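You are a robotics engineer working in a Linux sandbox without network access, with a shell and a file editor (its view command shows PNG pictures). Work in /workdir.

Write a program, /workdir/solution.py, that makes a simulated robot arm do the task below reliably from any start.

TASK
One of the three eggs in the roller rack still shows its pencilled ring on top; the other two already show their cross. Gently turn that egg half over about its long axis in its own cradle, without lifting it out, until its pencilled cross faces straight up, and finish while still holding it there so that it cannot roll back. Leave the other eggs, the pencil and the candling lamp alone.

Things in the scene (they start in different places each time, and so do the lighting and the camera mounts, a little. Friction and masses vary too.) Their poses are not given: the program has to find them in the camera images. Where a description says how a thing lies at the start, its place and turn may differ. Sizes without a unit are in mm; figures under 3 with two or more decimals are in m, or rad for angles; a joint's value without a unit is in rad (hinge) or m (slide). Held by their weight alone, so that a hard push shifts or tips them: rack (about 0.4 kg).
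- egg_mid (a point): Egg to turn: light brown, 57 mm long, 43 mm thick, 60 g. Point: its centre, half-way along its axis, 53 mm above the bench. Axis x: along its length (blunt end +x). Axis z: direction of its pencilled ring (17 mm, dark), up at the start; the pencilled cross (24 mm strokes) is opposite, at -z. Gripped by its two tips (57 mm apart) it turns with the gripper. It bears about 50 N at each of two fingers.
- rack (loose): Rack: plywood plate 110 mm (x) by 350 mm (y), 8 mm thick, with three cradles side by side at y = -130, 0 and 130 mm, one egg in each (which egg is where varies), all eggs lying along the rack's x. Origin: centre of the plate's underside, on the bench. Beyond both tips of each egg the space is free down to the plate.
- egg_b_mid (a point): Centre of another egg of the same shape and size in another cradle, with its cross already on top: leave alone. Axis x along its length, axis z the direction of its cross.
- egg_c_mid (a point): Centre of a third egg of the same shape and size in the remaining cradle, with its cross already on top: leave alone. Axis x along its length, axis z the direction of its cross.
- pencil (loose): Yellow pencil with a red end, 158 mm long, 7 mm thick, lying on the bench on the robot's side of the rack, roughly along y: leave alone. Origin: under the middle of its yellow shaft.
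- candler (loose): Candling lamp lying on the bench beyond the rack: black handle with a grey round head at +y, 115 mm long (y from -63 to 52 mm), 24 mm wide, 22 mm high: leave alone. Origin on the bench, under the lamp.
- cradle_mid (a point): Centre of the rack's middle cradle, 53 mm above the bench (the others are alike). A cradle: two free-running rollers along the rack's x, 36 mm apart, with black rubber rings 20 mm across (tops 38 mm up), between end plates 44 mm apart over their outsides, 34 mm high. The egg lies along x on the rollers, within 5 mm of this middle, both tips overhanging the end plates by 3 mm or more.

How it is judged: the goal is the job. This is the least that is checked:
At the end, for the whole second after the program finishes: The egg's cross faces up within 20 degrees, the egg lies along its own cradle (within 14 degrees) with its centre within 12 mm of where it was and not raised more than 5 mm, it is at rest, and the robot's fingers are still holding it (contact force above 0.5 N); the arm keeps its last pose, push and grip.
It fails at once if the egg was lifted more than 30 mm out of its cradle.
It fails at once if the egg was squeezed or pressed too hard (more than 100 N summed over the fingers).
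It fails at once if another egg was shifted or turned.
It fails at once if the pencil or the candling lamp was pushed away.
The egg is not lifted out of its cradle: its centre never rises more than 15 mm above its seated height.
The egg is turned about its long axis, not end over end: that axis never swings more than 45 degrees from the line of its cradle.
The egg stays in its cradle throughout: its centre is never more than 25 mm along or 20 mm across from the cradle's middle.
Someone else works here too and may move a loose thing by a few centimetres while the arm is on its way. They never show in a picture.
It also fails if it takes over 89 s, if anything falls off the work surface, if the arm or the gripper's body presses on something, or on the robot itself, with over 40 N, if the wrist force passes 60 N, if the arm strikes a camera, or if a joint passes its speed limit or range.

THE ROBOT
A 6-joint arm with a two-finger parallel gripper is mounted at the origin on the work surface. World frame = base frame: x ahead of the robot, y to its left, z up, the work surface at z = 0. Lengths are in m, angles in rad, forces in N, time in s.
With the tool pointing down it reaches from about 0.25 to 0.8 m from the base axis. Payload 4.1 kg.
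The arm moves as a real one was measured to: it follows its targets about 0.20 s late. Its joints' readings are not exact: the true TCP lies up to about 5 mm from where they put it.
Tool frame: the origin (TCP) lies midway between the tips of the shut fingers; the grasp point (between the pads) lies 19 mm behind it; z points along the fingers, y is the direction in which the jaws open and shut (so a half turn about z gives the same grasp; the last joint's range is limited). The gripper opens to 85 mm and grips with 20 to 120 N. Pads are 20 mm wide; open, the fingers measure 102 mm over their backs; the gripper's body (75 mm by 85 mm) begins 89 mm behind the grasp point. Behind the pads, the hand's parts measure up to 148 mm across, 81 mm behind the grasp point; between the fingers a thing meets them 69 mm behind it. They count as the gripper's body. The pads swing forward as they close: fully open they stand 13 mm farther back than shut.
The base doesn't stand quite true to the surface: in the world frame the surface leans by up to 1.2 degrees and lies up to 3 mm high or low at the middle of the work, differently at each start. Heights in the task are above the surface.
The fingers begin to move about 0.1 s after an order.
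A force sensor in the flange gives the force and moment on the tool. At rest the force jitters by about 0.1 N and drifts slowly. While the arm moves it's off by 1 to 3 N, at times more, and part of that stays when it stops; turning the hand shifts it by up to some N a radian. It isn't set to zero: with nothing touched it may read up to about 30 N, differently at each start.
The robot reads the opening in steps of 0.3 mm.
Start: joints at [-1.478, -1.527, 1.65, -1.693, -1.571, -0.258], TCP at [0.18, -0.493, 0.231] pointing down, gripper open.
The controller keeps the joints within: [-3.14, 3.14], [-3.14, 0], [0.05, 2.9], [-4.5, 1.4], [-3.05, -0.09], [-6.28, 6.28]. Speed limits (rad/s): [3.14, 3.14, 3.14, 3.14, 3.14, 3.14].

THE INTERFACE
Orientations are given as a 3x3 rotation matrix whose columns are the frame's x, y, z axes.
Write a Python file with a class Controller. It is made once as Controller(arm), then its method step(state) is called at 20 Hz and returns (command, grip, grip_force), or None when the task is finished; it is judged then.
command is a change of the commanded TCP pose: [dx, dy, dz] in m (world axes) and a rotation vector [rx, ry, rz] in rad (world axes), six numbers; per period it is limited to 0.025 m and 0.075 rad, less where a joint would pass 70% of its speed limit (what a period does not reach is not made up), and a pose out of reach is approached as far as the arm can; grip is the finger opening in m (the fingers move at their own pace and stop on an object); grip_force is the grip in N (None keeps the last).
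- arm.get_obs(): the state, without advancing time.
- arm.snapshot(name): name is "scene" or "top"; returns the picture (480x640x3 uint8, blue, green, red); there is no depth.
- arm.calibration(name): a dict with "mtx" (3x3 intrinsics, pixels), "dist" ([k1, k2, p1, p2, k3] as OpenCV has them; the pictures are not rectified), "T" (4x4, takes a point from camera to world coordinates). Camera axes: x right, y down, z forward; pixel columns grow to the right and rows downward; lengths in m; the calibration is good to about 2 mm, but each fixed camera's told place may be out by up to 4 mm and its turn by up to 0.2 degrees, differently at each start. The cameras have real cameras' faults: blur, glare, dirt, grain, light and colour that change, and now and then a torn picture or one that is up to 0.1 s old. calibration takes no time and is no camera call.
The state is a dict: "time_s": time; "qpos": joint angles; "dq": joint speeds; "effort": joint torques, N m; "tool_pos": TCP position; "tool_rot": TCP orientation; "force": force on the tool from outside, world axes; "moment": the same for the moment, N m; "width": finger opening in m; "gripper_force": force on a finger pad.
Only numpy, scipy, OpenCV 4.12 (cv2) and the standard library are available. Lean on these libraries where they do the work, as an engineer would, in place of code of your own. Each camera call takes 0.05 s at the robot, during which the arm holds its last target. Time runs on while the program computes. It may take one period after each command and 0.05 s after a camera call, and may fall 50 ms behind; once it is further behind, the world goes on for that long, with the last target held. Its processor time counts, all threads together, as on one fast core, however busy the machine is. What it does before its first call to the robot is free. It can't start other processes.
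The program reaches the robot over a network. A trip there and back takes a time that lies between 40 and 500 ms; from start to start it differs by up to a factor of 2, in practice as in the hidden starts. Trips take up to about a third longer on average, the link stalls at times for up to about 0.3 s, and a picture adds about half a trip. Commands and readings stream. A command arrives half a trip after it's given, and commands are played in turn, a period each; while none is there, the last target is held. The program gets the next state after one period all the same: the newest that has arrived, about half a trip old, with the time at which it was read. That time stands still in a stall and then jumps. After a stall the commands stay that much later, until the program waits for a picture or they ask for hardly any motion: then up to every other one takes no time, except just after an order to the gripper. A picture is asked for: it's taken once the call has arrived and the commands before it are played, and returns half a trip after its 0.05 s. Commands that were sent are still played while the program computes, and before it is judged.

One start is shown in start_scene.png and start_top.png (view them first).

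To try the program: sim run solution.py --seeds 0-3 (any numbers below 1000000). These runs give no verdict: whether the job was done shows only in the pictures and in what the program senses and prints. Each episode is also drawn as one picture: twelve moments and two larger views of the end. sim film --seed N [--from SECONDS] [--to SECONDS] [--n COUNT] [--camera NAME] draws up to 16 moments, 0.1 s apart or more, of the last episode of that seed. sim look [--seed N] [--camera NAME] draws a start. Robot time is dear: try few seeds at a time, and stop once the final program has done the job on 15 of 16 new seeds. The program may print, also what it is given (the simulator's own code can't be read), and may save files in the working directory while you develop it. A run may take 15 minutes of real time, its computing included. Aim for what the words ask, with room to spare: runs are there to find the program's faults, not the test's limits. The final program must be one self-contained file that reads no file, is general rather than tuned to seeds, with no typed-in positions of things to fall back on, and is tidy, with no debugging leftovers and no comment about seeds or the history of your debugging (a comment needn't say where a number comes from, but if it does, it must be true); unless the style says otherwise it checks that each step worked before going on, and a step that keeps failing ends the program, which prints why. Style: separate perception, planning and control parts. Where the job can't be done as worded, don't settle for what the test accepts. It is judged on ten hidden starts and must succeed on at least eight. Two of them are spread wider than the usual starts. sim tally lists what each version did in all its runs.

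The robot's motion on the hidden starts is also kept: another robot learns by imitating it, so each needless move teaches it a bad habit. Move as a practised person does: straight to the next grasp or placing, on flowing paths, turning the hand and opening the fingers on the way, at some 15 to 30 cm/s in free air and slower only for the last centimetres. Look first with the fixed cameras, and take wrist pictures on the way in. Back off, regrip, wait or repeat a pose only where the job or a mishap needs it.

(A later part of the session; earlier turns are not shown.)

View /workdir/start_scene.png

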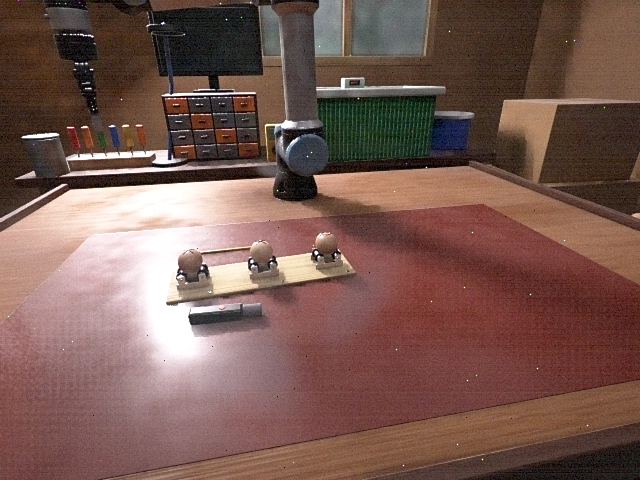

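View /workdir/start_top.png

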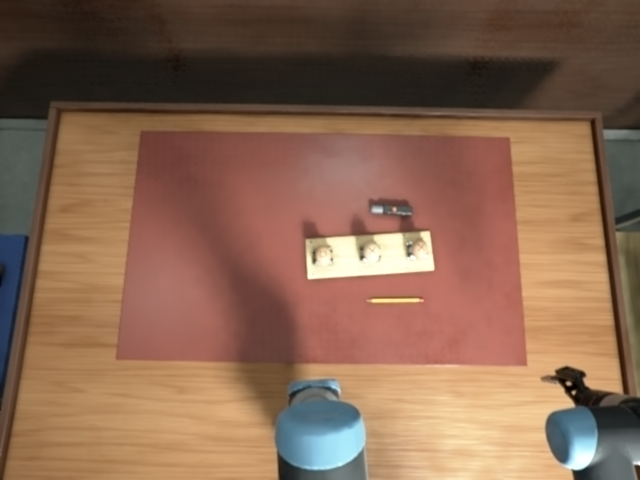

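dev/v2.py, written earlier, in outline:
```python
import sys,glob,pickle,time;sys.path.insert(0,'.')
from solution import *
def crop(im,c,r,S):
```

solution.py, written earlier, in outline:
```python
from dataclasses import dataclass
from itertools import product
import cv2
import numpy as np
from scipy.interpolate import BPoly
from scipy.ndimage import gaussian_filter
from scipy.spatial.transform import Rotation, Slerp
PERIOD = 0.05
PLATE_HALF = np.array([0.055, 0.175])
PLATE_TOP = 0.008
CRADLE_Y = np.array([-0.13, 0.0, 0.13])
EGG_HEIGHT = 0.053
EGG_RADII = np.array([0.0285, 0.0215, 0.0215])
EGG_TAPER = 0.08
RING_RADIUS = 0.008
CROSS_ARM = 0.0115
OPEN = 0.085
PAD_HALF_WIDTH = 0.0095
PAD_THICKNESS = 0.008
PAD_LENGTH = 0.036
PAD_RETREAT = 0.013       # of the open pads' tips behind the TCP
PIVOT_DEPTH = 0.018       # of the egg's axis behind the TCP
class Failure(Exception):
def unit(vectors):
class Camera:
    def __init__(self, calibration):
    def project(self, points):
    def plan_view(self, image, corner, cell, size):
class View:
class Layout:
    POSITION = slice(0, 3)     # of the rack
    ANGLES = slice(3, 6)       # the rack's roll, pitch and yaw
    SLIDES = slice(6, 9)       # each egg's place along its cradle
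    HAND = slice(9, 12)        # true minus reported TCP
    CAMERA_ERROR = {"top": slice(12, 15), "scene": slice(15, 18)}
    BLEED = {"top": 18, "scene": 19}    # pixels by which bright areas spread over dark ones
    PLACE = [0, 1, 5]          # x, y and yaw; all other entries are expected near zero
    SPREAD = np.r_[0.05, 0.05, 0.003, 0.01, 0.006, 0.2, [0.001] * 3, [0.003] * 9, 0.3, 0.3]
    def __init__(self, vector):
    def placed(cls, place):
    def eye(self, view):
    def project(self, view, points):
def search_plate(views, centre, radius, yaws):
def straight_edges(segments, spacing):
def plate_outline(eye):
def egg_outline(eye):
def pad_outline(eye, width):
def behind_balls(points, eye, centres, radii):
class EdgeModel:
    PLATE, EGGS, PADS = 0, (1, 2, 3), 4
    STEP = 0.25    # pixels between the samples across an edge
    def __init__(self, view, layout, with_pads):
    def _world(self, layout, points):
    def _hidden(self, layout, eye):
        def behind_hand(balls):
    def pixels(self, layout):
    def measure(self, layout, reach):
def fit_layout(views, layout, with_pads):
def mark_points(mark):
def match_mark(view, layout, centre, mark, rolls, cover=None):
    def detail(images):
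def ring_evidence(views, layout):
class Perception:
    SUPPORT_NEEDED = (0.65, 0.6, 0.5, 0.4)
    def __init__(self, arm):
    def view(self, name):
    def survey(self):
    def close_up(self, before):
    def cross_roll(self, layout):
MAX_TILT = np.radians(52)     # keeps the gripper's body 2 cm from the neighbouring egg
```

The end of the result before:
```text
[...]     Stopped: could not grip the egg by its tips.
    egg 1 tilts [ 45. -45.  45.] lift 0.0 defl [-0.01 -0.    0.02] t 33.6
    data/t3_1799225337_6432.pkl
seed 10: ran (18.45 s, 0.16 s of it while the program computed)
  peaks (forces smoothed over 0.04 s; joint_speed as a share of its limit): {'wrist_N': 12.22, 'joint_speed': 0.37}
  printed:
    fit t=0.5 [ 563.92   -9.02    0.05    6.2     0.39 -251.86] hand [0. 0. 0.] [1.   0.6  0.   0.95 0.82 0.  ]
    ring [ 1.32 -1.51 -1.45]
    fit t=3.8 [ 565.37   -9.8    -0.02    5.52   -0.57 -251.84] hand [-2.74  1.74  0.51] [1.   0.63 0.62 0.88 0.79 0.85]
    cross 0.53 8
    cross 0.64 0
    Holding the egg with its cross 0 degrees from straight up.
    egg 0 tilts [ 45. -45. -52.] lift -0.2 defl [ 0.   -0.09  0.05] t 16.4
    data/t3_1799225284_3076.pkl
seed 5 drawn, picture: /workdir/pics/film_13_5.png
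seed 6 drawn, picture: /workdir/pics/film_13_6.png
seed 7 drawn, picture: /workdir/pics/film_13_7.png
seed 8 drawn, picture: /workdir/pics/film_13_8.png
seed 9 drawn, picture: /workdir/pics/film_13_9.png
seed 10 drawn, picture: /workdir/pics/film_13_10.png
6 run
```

```bash
cd /workdir; cat > dev/v3.py <<'E'
import sys,glob,pickle,time;sys.path[:0]=['.','dev']
from v2 import load,crop
from solution import *
np.set_printoptions(precision=1,suppress=True,linewidth=220)
class A:
    def __init__(s,d):s.d=d;s.i=-1;s.v=[v for t,v in d['views']]
    def calibration(s,n):return s.d['cal'][n]
    def snapshot(s,n):s.i+=1;return s.v[s.i].image
    def get_obs(s):return s.v[s.i].state
def first(d):
    P=Perception(A(d));L0,k=P.survey();vh=[v for t,v in d['views'] if t=='hover'][:2];return L0,k,vh
if __name__=='__main__':
  rows=[]
  for key in sys.argv[1:]:
    d=load(glob.glob('data/t*%s*'%key)[0]);L0,k,vh=first(d);g=L0.vector.copy();x,y,yaw=g[Layout.PLACE]
    g[Layout.PLACE]=search_plate(vh,(x,y),.1,yaw+np.radians(np.arange(-24,25,1.5)));L,s=fit_layout(vh,Layout(g),True);print(key,L.hand*1e3,{a:round(float(b),2) for a,b in s.items()});row=[]
    for v in vh:
        m=EdgeModel(v,L,True)
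        for dots in(0,1):
            i,gg=crop(v.image,L.project(v,v.state['tool_pos']-.03*v.state['tool_rot'][:,2]),42,450)
            if dots:
                for p in m.pixels(L):cv2.circle(i,gg(p),1,(0,255,0),-1)
            row.append(i)
    rows.append(np.hstack(row))
  cv2.imwrite('dev/a.png',np.vstack(rows))
E
python3 dev/v3.py _6432 _4556 _1865 _6444
cat > dev/f3.py <<'E'
import sys,glob,pickle,time;sys.path[:0]=['.','dev']
from v2 import load,crop
from solution import *
np.set_printoptions(precision=1,suppress=True,linewidth=220)
rows=[]
for key in sys.argv[1:]:
    d=load(glob.glob('data/t*%s*'%key)[0]);L=Layout(d['x']);im=np.full((330,1800,3),255,np.uint8);l=d['log'];t=np.array([a[0]['time_s'] for a in l]);X=lambda t:(t-3)*120
    F=np.array([a[0]['force'] for a in l])@L.rot;F-=F[np.argmax(t>4.8)];plan=TurnPlan(L,d['k']);H=np.array([(a[0]['tool_pos']-a[0]['tool_rot'][:,2]*PIVOT_DEPTH-plan.pivot)@L.rot for a in l])
    for y in range(-20,21,5):cv2.line(im,(0,165-y*7),(1800,165-y*7),(220,220,220))
    for j,c in enumerate([(0,0,255),(0,160,0),(255,0,0)]):cv2.polylines(im,[np.c_[X(t),165-F[:,j]*7].astype(np.int32)],0,c,2)
    cv2.polylines(im,[np.c_[X(t),165-H[:,2]*35000].astype(np.int32)],0,(0,0,0),1)
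    prev=''
    for n,(a,tt) in enumerate(zip(l,t)):
        if a[4]!=prev:prev=a[4];cv2.line(im,(int(X(tt)),0),(int(X(tt)),330),(180,180,180));cv2.putText(im,prev[:16],(int(X(tt)),12+n%5*11),0,.4,(0,0,0))
    cv2.putText(im,key,(5,320),0,.6,(0,0,0));rows.append(im)
cv2.imwrite('dev/b.png',np.vstack(rows))
E
python3 dev/f3.py _2742 _1865 _6444 _3076
```

View /workdir/dev/a.png

View /workdir/dev/b.png

```text
_6432 [-14.    4.7  -4.8] {('top', 'plate'): 1.0, ('top', 'eggs'): 0.34, ('top', 'pads'): 0.32, ('scene', 'plate'): 0.93, ('scene', 'eggs'): 0.88, ('scene', 'pads'): 0.89}
_4556 [-2.5  0.  -1.6] {('top', 'plate'): 0.7, ('top', 'eggs'): 0.63, ('top', 'pads'): 0.9, ('scene', 'plate'): 0.84, ('scene', 'eggs'): 0.71, ('scene', 'pads'): 0.53}
_1865 [-2.3  0.9  1.3] {('top', 'plate'): 1.0, ('top', 'eggs'): 0.6, ('top', 'pads'): 0.59, ('scene', 'plate'): 0.82, ('scene', 'eggs'): 0.92, ('scene', 'pads'): 0.98}
_6444 [-2.1  0.6  0.7] {('top', 'plate'): 1.0, ('top', 'eggs'): 0.61, ('top', 'pads'): 0.68, ('scene', 'plate'): 0.95, ('scene', 'eggs'): 0.73, ('scene', 'pads'): 0.76}
```

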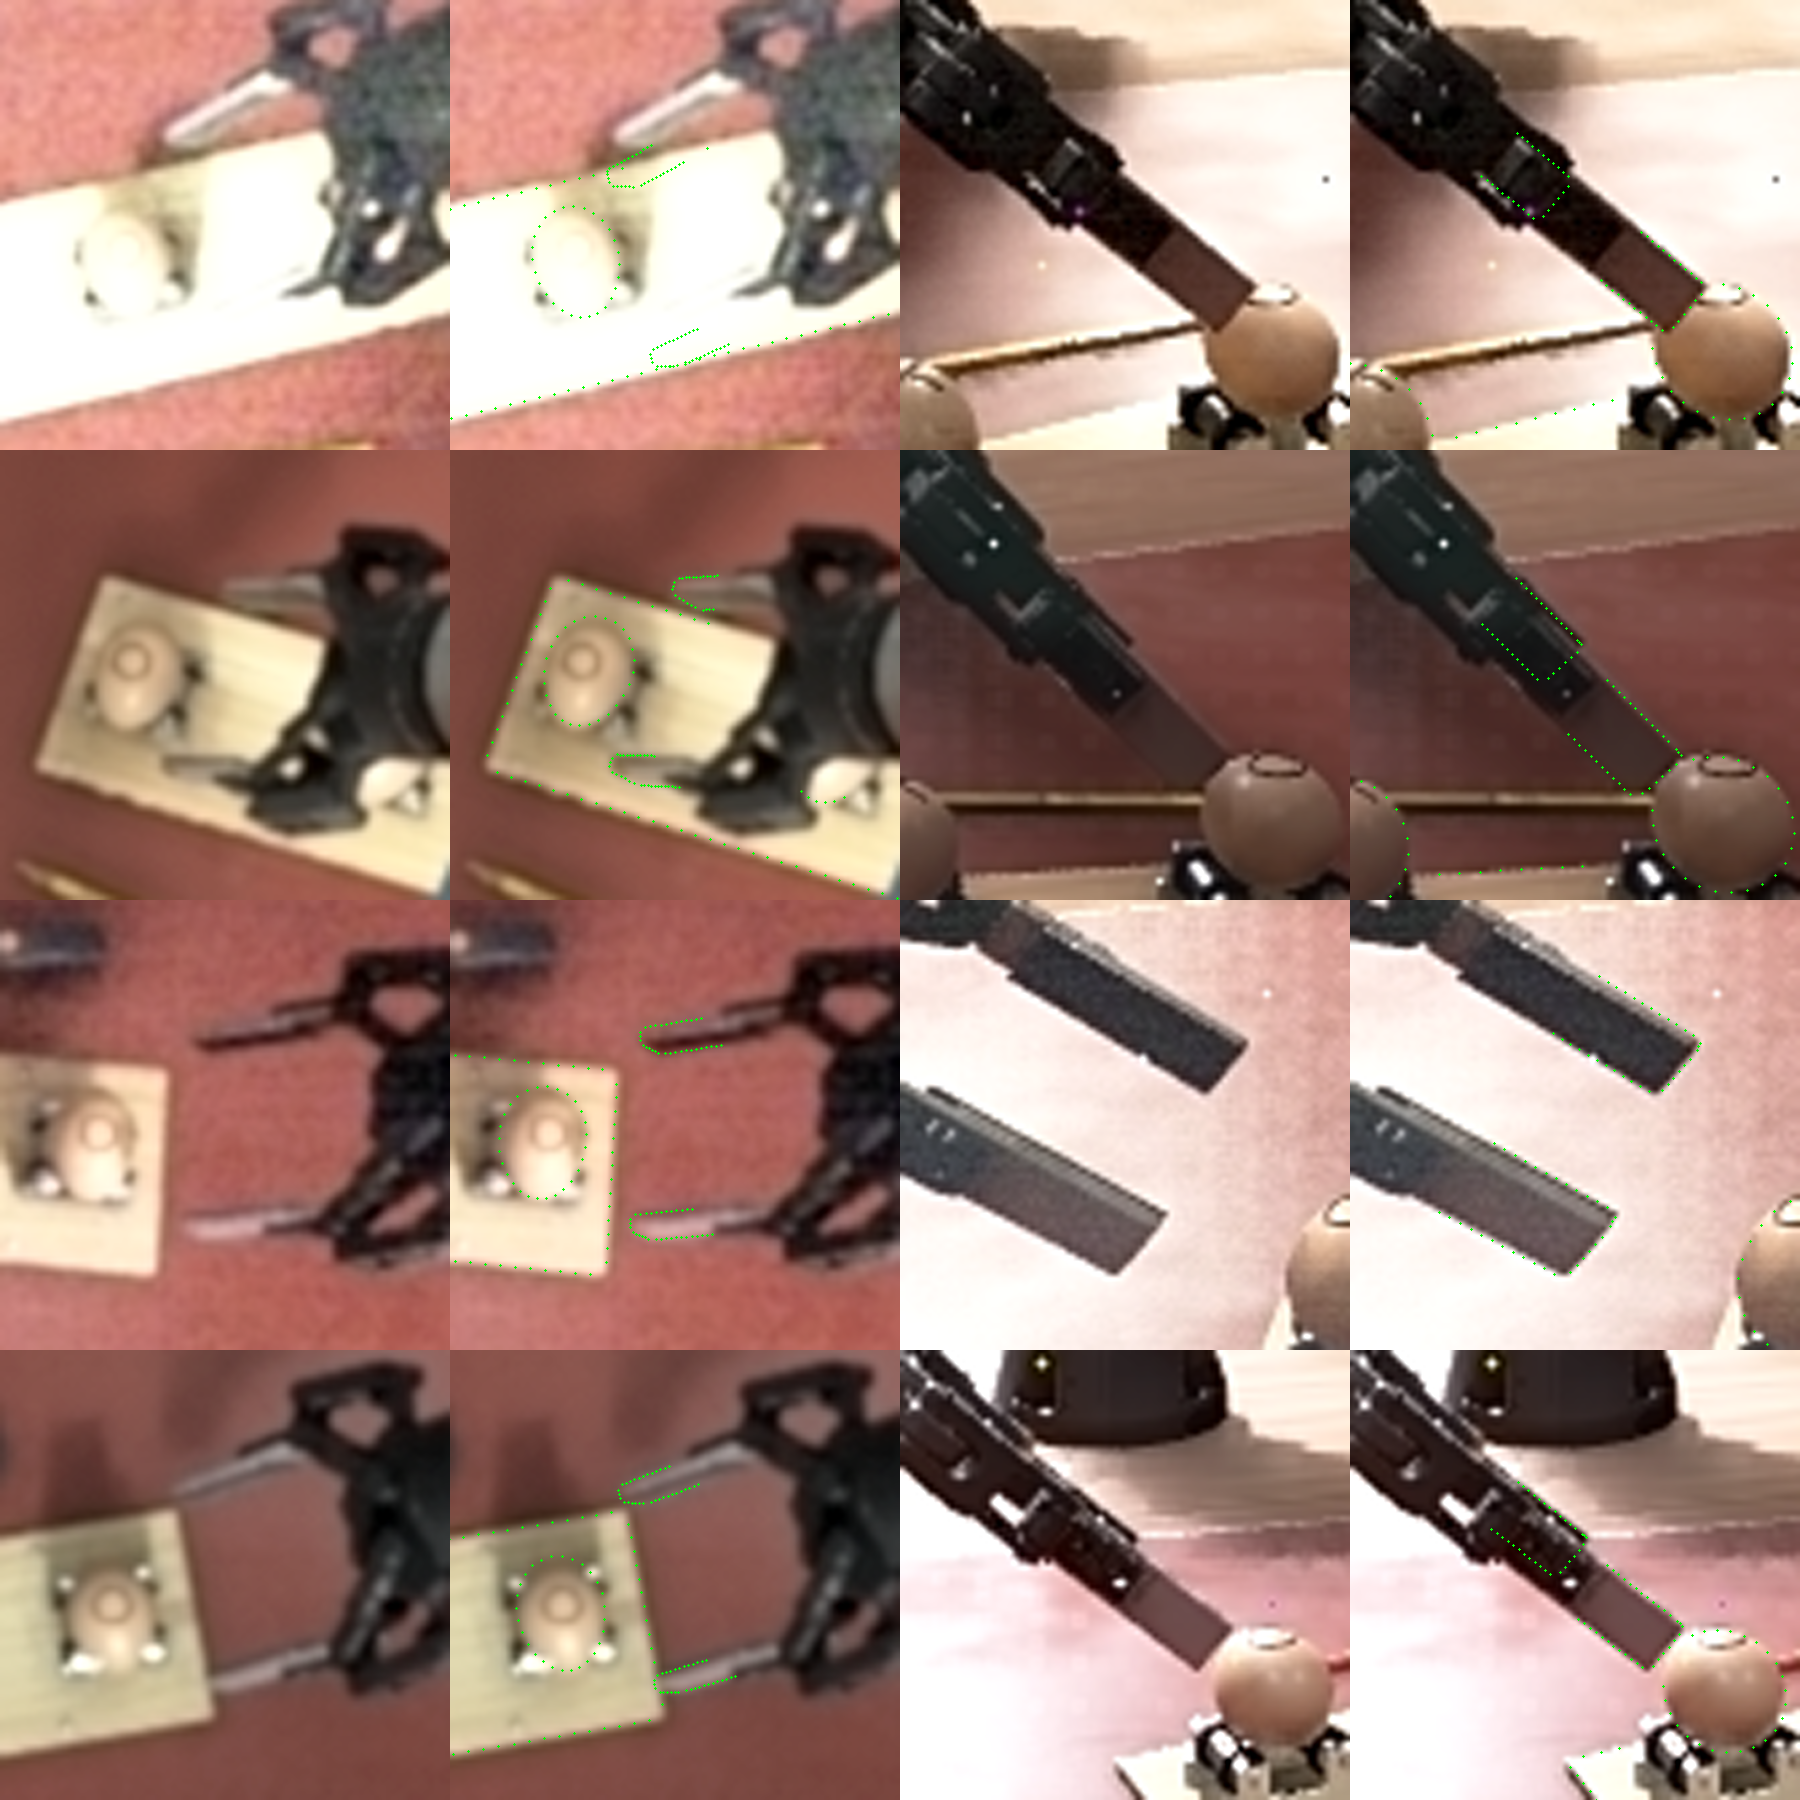

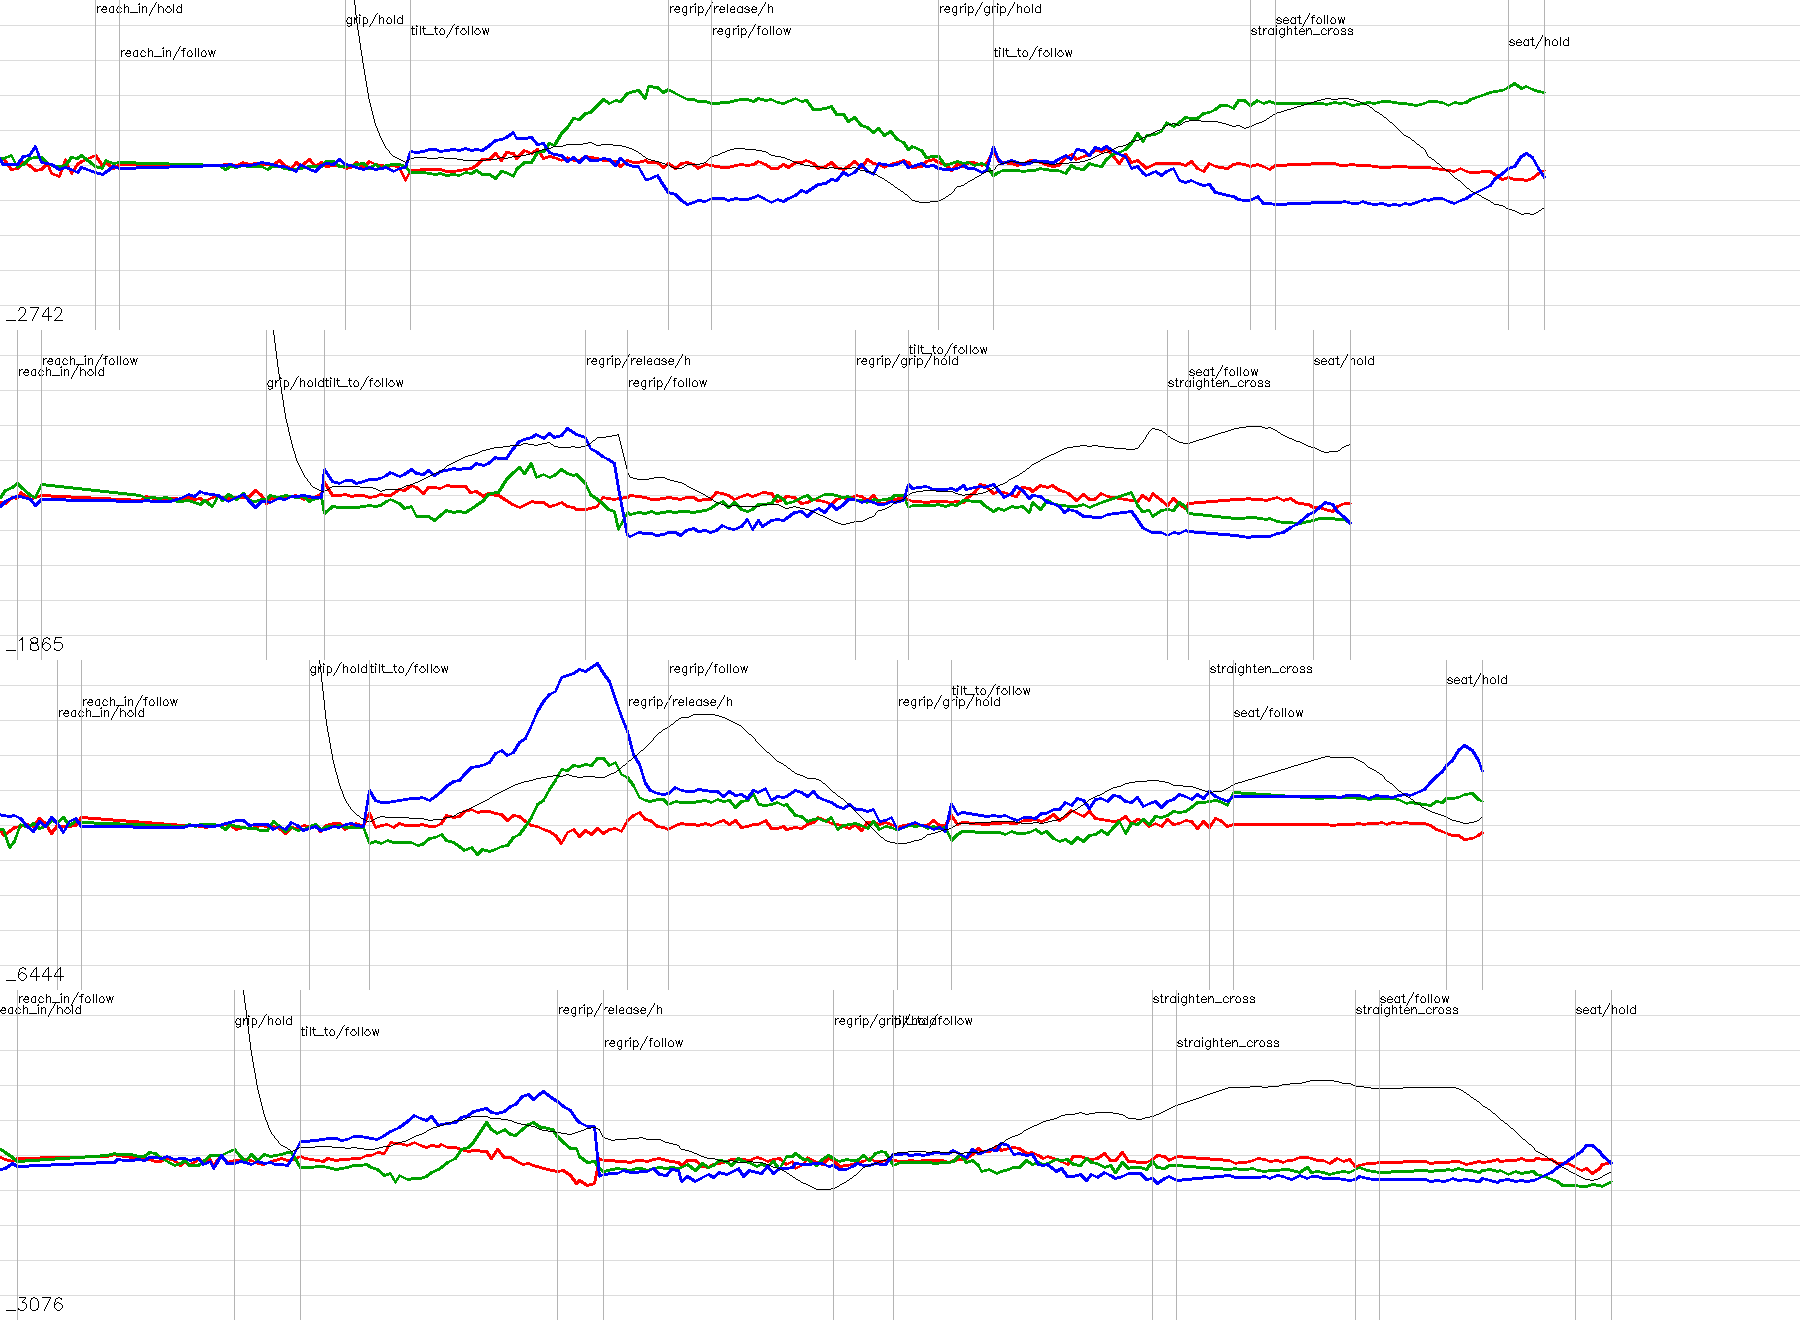

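```bash
cd /workdir; cat > dev/e8.py <<'E'
import sys,glob,pickle,time;sys.path[:0]=['.','dev']
from v2 import load,crop
from solution import *
np.set_printoptions(precision=1,suppress=True,linewidth=220)
def shift(v,L,parts,dirs,ref=None,hide=None):
    m=EdgeModel(v,L,False);sel=np.isin(m.part,parts)
    px=m.pixels(L);W=m._world(L,m.points);J=np.column_stack([((L.project(v,W+1e-3*d)-px)*m.normals).sum(1) for d in dirs])
    off=np.arange(-8,8.01,.25);pr=cv2.remap(m.image,(px[:,None]+off[:,None]*m.normals[:,None]).astype(np.float32),None,1);c=np.linalg.norm(pr[:,4:]-pr[:,:-4],axis=2);c=np.sqrt(c);off=off[2:-2]
    g=np.array(list(product(np.arange(-5,5.01,.1),repeat=2)));mv=J[sel]@g.T
    sc=sum(np.interp(a,off,b) for a,b in zip(mv,c[sel]));return g[sc.argmax()],sel.sum()
for f in sorted(glob.glob(sys.argv[1])):
    d=load(f)
    if d['x'] is None:continue
    L=Layout(d['x']);k=d['k'];plan=TurnPlan(L,k);X,Y,Z=L.rot.T;oth=[0]+[j+1 for j in range(3) if j!=k];print(f,k,L.hand*1e3,L.eggs[k]*1e3)
    for t,v in d['views']:
        if v.name=='scene' and t!='start':
            st=v.state;h=(st['tool_pos']-st['tool_rot'][:,2]*PIVOT_DEPTH-plan.pivot)@L.rot*1e3
            e,n=shift(v,L,[k+1],[Y,Z]);print('   %-7s rack xy'%t,shift(v,L,oth,[X,Y])[0],'egg yz',e,n,'' if t=='hover' else 'd=%s'%(e-h[1:]))
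E
python3 dev/e8.py 'data/t[23]_*'
```

```text
data/t2_1799224988168.pkl 0 [-1.2  2.4  0.9] [ 538.9 -255.8   48.4]
   hover   rack xy [-0. -0.] egg yz [0.2 0.6] 28 
   close0  rack xy [-0. -0.] egg yz [-0.5  0.1] 20 d=[-0.3 -0.2]
   turn0   rack xy [-0.  -1.4] egg yz [-0.   3.3] 11 d=[-0.   0.4]
   probe0  rack xy [-0.  -1.4] egg yz [-2.5 -0.7] 12 d=[-2.6 -2.2]
   close1  rack xy [-0.  -1.7] egg yz [-2.2 -0.2] 20 d=[-2.1 -0.3]
   turn1   rack xy [-0.  -1.4] egg yz [-4.5 -2.8] 11 d=[-4.6 -5.7]
   probe1  rack xy [-0.  -1.4] egg yz [-0.8  1.7] 11 d=[-0.8  2.1]
data/t2_1799224988893.pkl 2 [-0.7 -1.   1.7] [568.2 -31.9  52.7]
   hover   rack xy [-4.9 -0. ] egg yz [-0. -0.] 27 
   close0  rack xy [-4.9  0.4] egg yz [ 1.4 -0.5] 10 d=[ 1.5 -0.7]
   turn0   rack xy [-5. -0.] egg yz [-1.6  4.2] 18 d=[-1.7  1.3]
   probe0  rack xy [-4.9 -0.1] egg yz [-2.1  1.7] 17 d=[-2.2  1.8]
   close1  rack xy [-5.   0.8] egg yz [ 0.5 -0. ] 10 d=[ 0.7 -0.1]
   turn1   rack xy [-5. -0.] egg yz [-1.   4.6] 18 d=[-1.1  1.7]
   probe1  rack xy [-5. -0.] egg yz [-0.7  1.7] 17 d=[-0.8  1.9]
data/t2_1799224994767.pkl 1 [-5.   2.7 -0.2] [473.6 195.3  52.6]
   hover   rack xy [-0. -0.] egg yz [0.2 0.7] 21 
   close0  rack xy [0.1 0.6] egg yz [1.1 0.6] 9 d=[1.3 0.4]
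   turn0   rack xy [-0.  -3.3] egg yz [-1.7  1.8] 21 d=[-1.7 -1.2]
   probe0  rack xy [-0.  -3.3] egg yz [-1.6  0.7] 21 d=[-1.7 -0.7]
   close1  rack xy [-0.  -3.1] egg yz [-1.4  0.3] 9 d=[-1.3  0.2]
   turn1   rack xy [-0.  -3.3] egg yz [-1.8  4.4] 21 d=[-1.8  1.5]
   probe1  rack xy [-0.  -3.3] egg yz [-0.9  0.2] 21 d=[-1.  2.]
data/t2_1799224994864.pkl 1 [-4.3  0.3 -0.2] [711.  -34.4  52.9]
   hover   rack xy [0.5 0.1] egg yz [ 0.7 -0.2] 28 
   close0  rack xy [0.4 0.2] egg yz [1.  1.1] 16 d=[1.1 0.8]
   turn0   rack xy [0.5 0.2] egg yz [-2.   2.3] 15 d=[-2.  -0.6]
   probe0  rack xy [0.5 0.2] egg yz [-2.   0.9] 15 d=[-2.3 -0.3]
   close1  rack xy [0.5 0.3] egg yz [1.1 1.1] 16 d=[1.3 1. ]
   turn1   rack xy [0.5 0.2] egg yz [-0.7  3.1] 15 d=[-0.7  0.1]
   probe1  rack xy [0.5 0.2] egg yz [-0.3  1.3] 15 d=[-0.6  0.2]
data/t3_1799225222_1865.pkl 0 [-2.3  0.9  1.3] [ 635.3 -245.1   52.1]
   hover   rack xy [-0. -0.] egg yz [-0.2  0.4] 28 
   end     rack xy [ 0.2 -0.5] egg yz [-0.7 -3.2] 10 d=[-0.7 -5. ]
   end     rack xy [-0.  -0.4] egg yz [-0.7 -3.2] 10 d=[-0.6 -4.8]
data/t3_1799225223_2742.pkl 0 [-3.4  0.8 -1.4] [662.3  16.3  50.3]
   hover   rack xy [-0. -0.] egg yz [-0.3 -1.5] 28 
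   end     rack xy [-0. -0.] egg yz [-0.7  2.9] 17 d=[-0.8  1.1]
   end     rack xy [-0. -0.] egg yz [-1.3  0.7] 17 d=[-1.4  1.6]
data/t3_1799225224_6444.pkl 0 [-2.1  0.6  0.7] [537.3 -12.6  51.4]
   hover   rack xy [-0. -0.] egg yz [-1.8  0.2] 24 
   end     rack xy [-0.  -1.8] egg yz [-0.9  1.5] 19 d=[-1.  -0.3]
   end     rack xy [-0.  -1.8] egg yz [-5.   0.7] 19 d=[-5.  -1.3]
   end     rack xy [-0.  -1.8] egg yz [-5.   1.5] 18 d=[-4.9  1. ]
data/t3_1799225227_4556.pkl 2 [-2.7  0.  -1.4] [623.5 201.6  57.1]
   hover   rack xy [-0. -0.] egg yz [-0.7  0.6] 24 
   hover   rack xy [-0. -0.] egg yz [-0.7  0.6] 24 
   hover   rack xy [-0. -0.] egg yz [-0.6  0.6] 24 
   hover   rack xy [-0. -0.] egg yz [-0.7  0.6] 24 
   end     rack xy [-0. -0.] egg yz [-0.6  2.6] 19 d=[-0.7  0.8]
   end     rack xy [-0. -0.] egg yz [-0.9  0.4] 20 d=[-1.   0.5]
data/t3_1799225284_3076.pkl 0 [-2.7  1.7  0.5] [ 533.4 -136.1   52.3]
   hover   rack xy [0.8 0.4] egg yz [-0.5 -5. ] 28 
   end     rack xy [-0.  -1.5] egg yz [-1.6 -0. ] 11 d=[-1.6 -1.9]
   end     rack xy [ 0.2 -1.5] egg yz [-1.4  1.1] 11 d=[-1.4 -0.9]
   end     rack xy [ 0.2 -1.5] egg yz [-1.2 -0.6] 12 d=[-1.1 -0.4]
data/t3_1799225337_6432.pkl 1 [-22.1   7.6 -10. ] [616.7  84.8  56.8]
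   hover   rack xy [0.7 1.8] egg yz [ 5.  -3.1] 28 
   hover   rack xy [0.7 0.9] egg yz [ 5.  -3.2] 28 
   hover   rack xy [0.7 0.9] egg yz [ 4.8 -3.3] 20 
   hover   rack xy [-0.6 -0.2] egg yz [-1.2  2.9] 17 
   hover   rack xy [-0.6 -0.2] egg yz [-1.6  3. ] 17 
   hover   rack xy [-0.6 -0.5] egg yz [-1.5 -4.8] 4 
   hover   rack xy [-0.6 -0.5] egg yz [-2.2 -4.2] 5 
   hover   rack xy [-0.6 -0.5] egg yz [-2.2 -4.2] 5 
   hover   rack xy [-0.6 -0.5] egg yz [-2.2 -4.2] 5 
   hover   rack xy [-0.6 -0.5] egg yz [-2.  -4.3] 5 
   hover   rack xy [-0.6 -0.5] egg yz [-2.2 -4.2] 5 
   hover   rack xy [-0.6 -0.5] egg yz [-5.  -4.6] 20 
   hover   rack xy [-0.6 -0.4] egg yz [-3.5 -3.7] 20 
   end     rack xy [-0.6 -0.4] egg yz [-5. -5.] 11 d=[-5. -5.]
```

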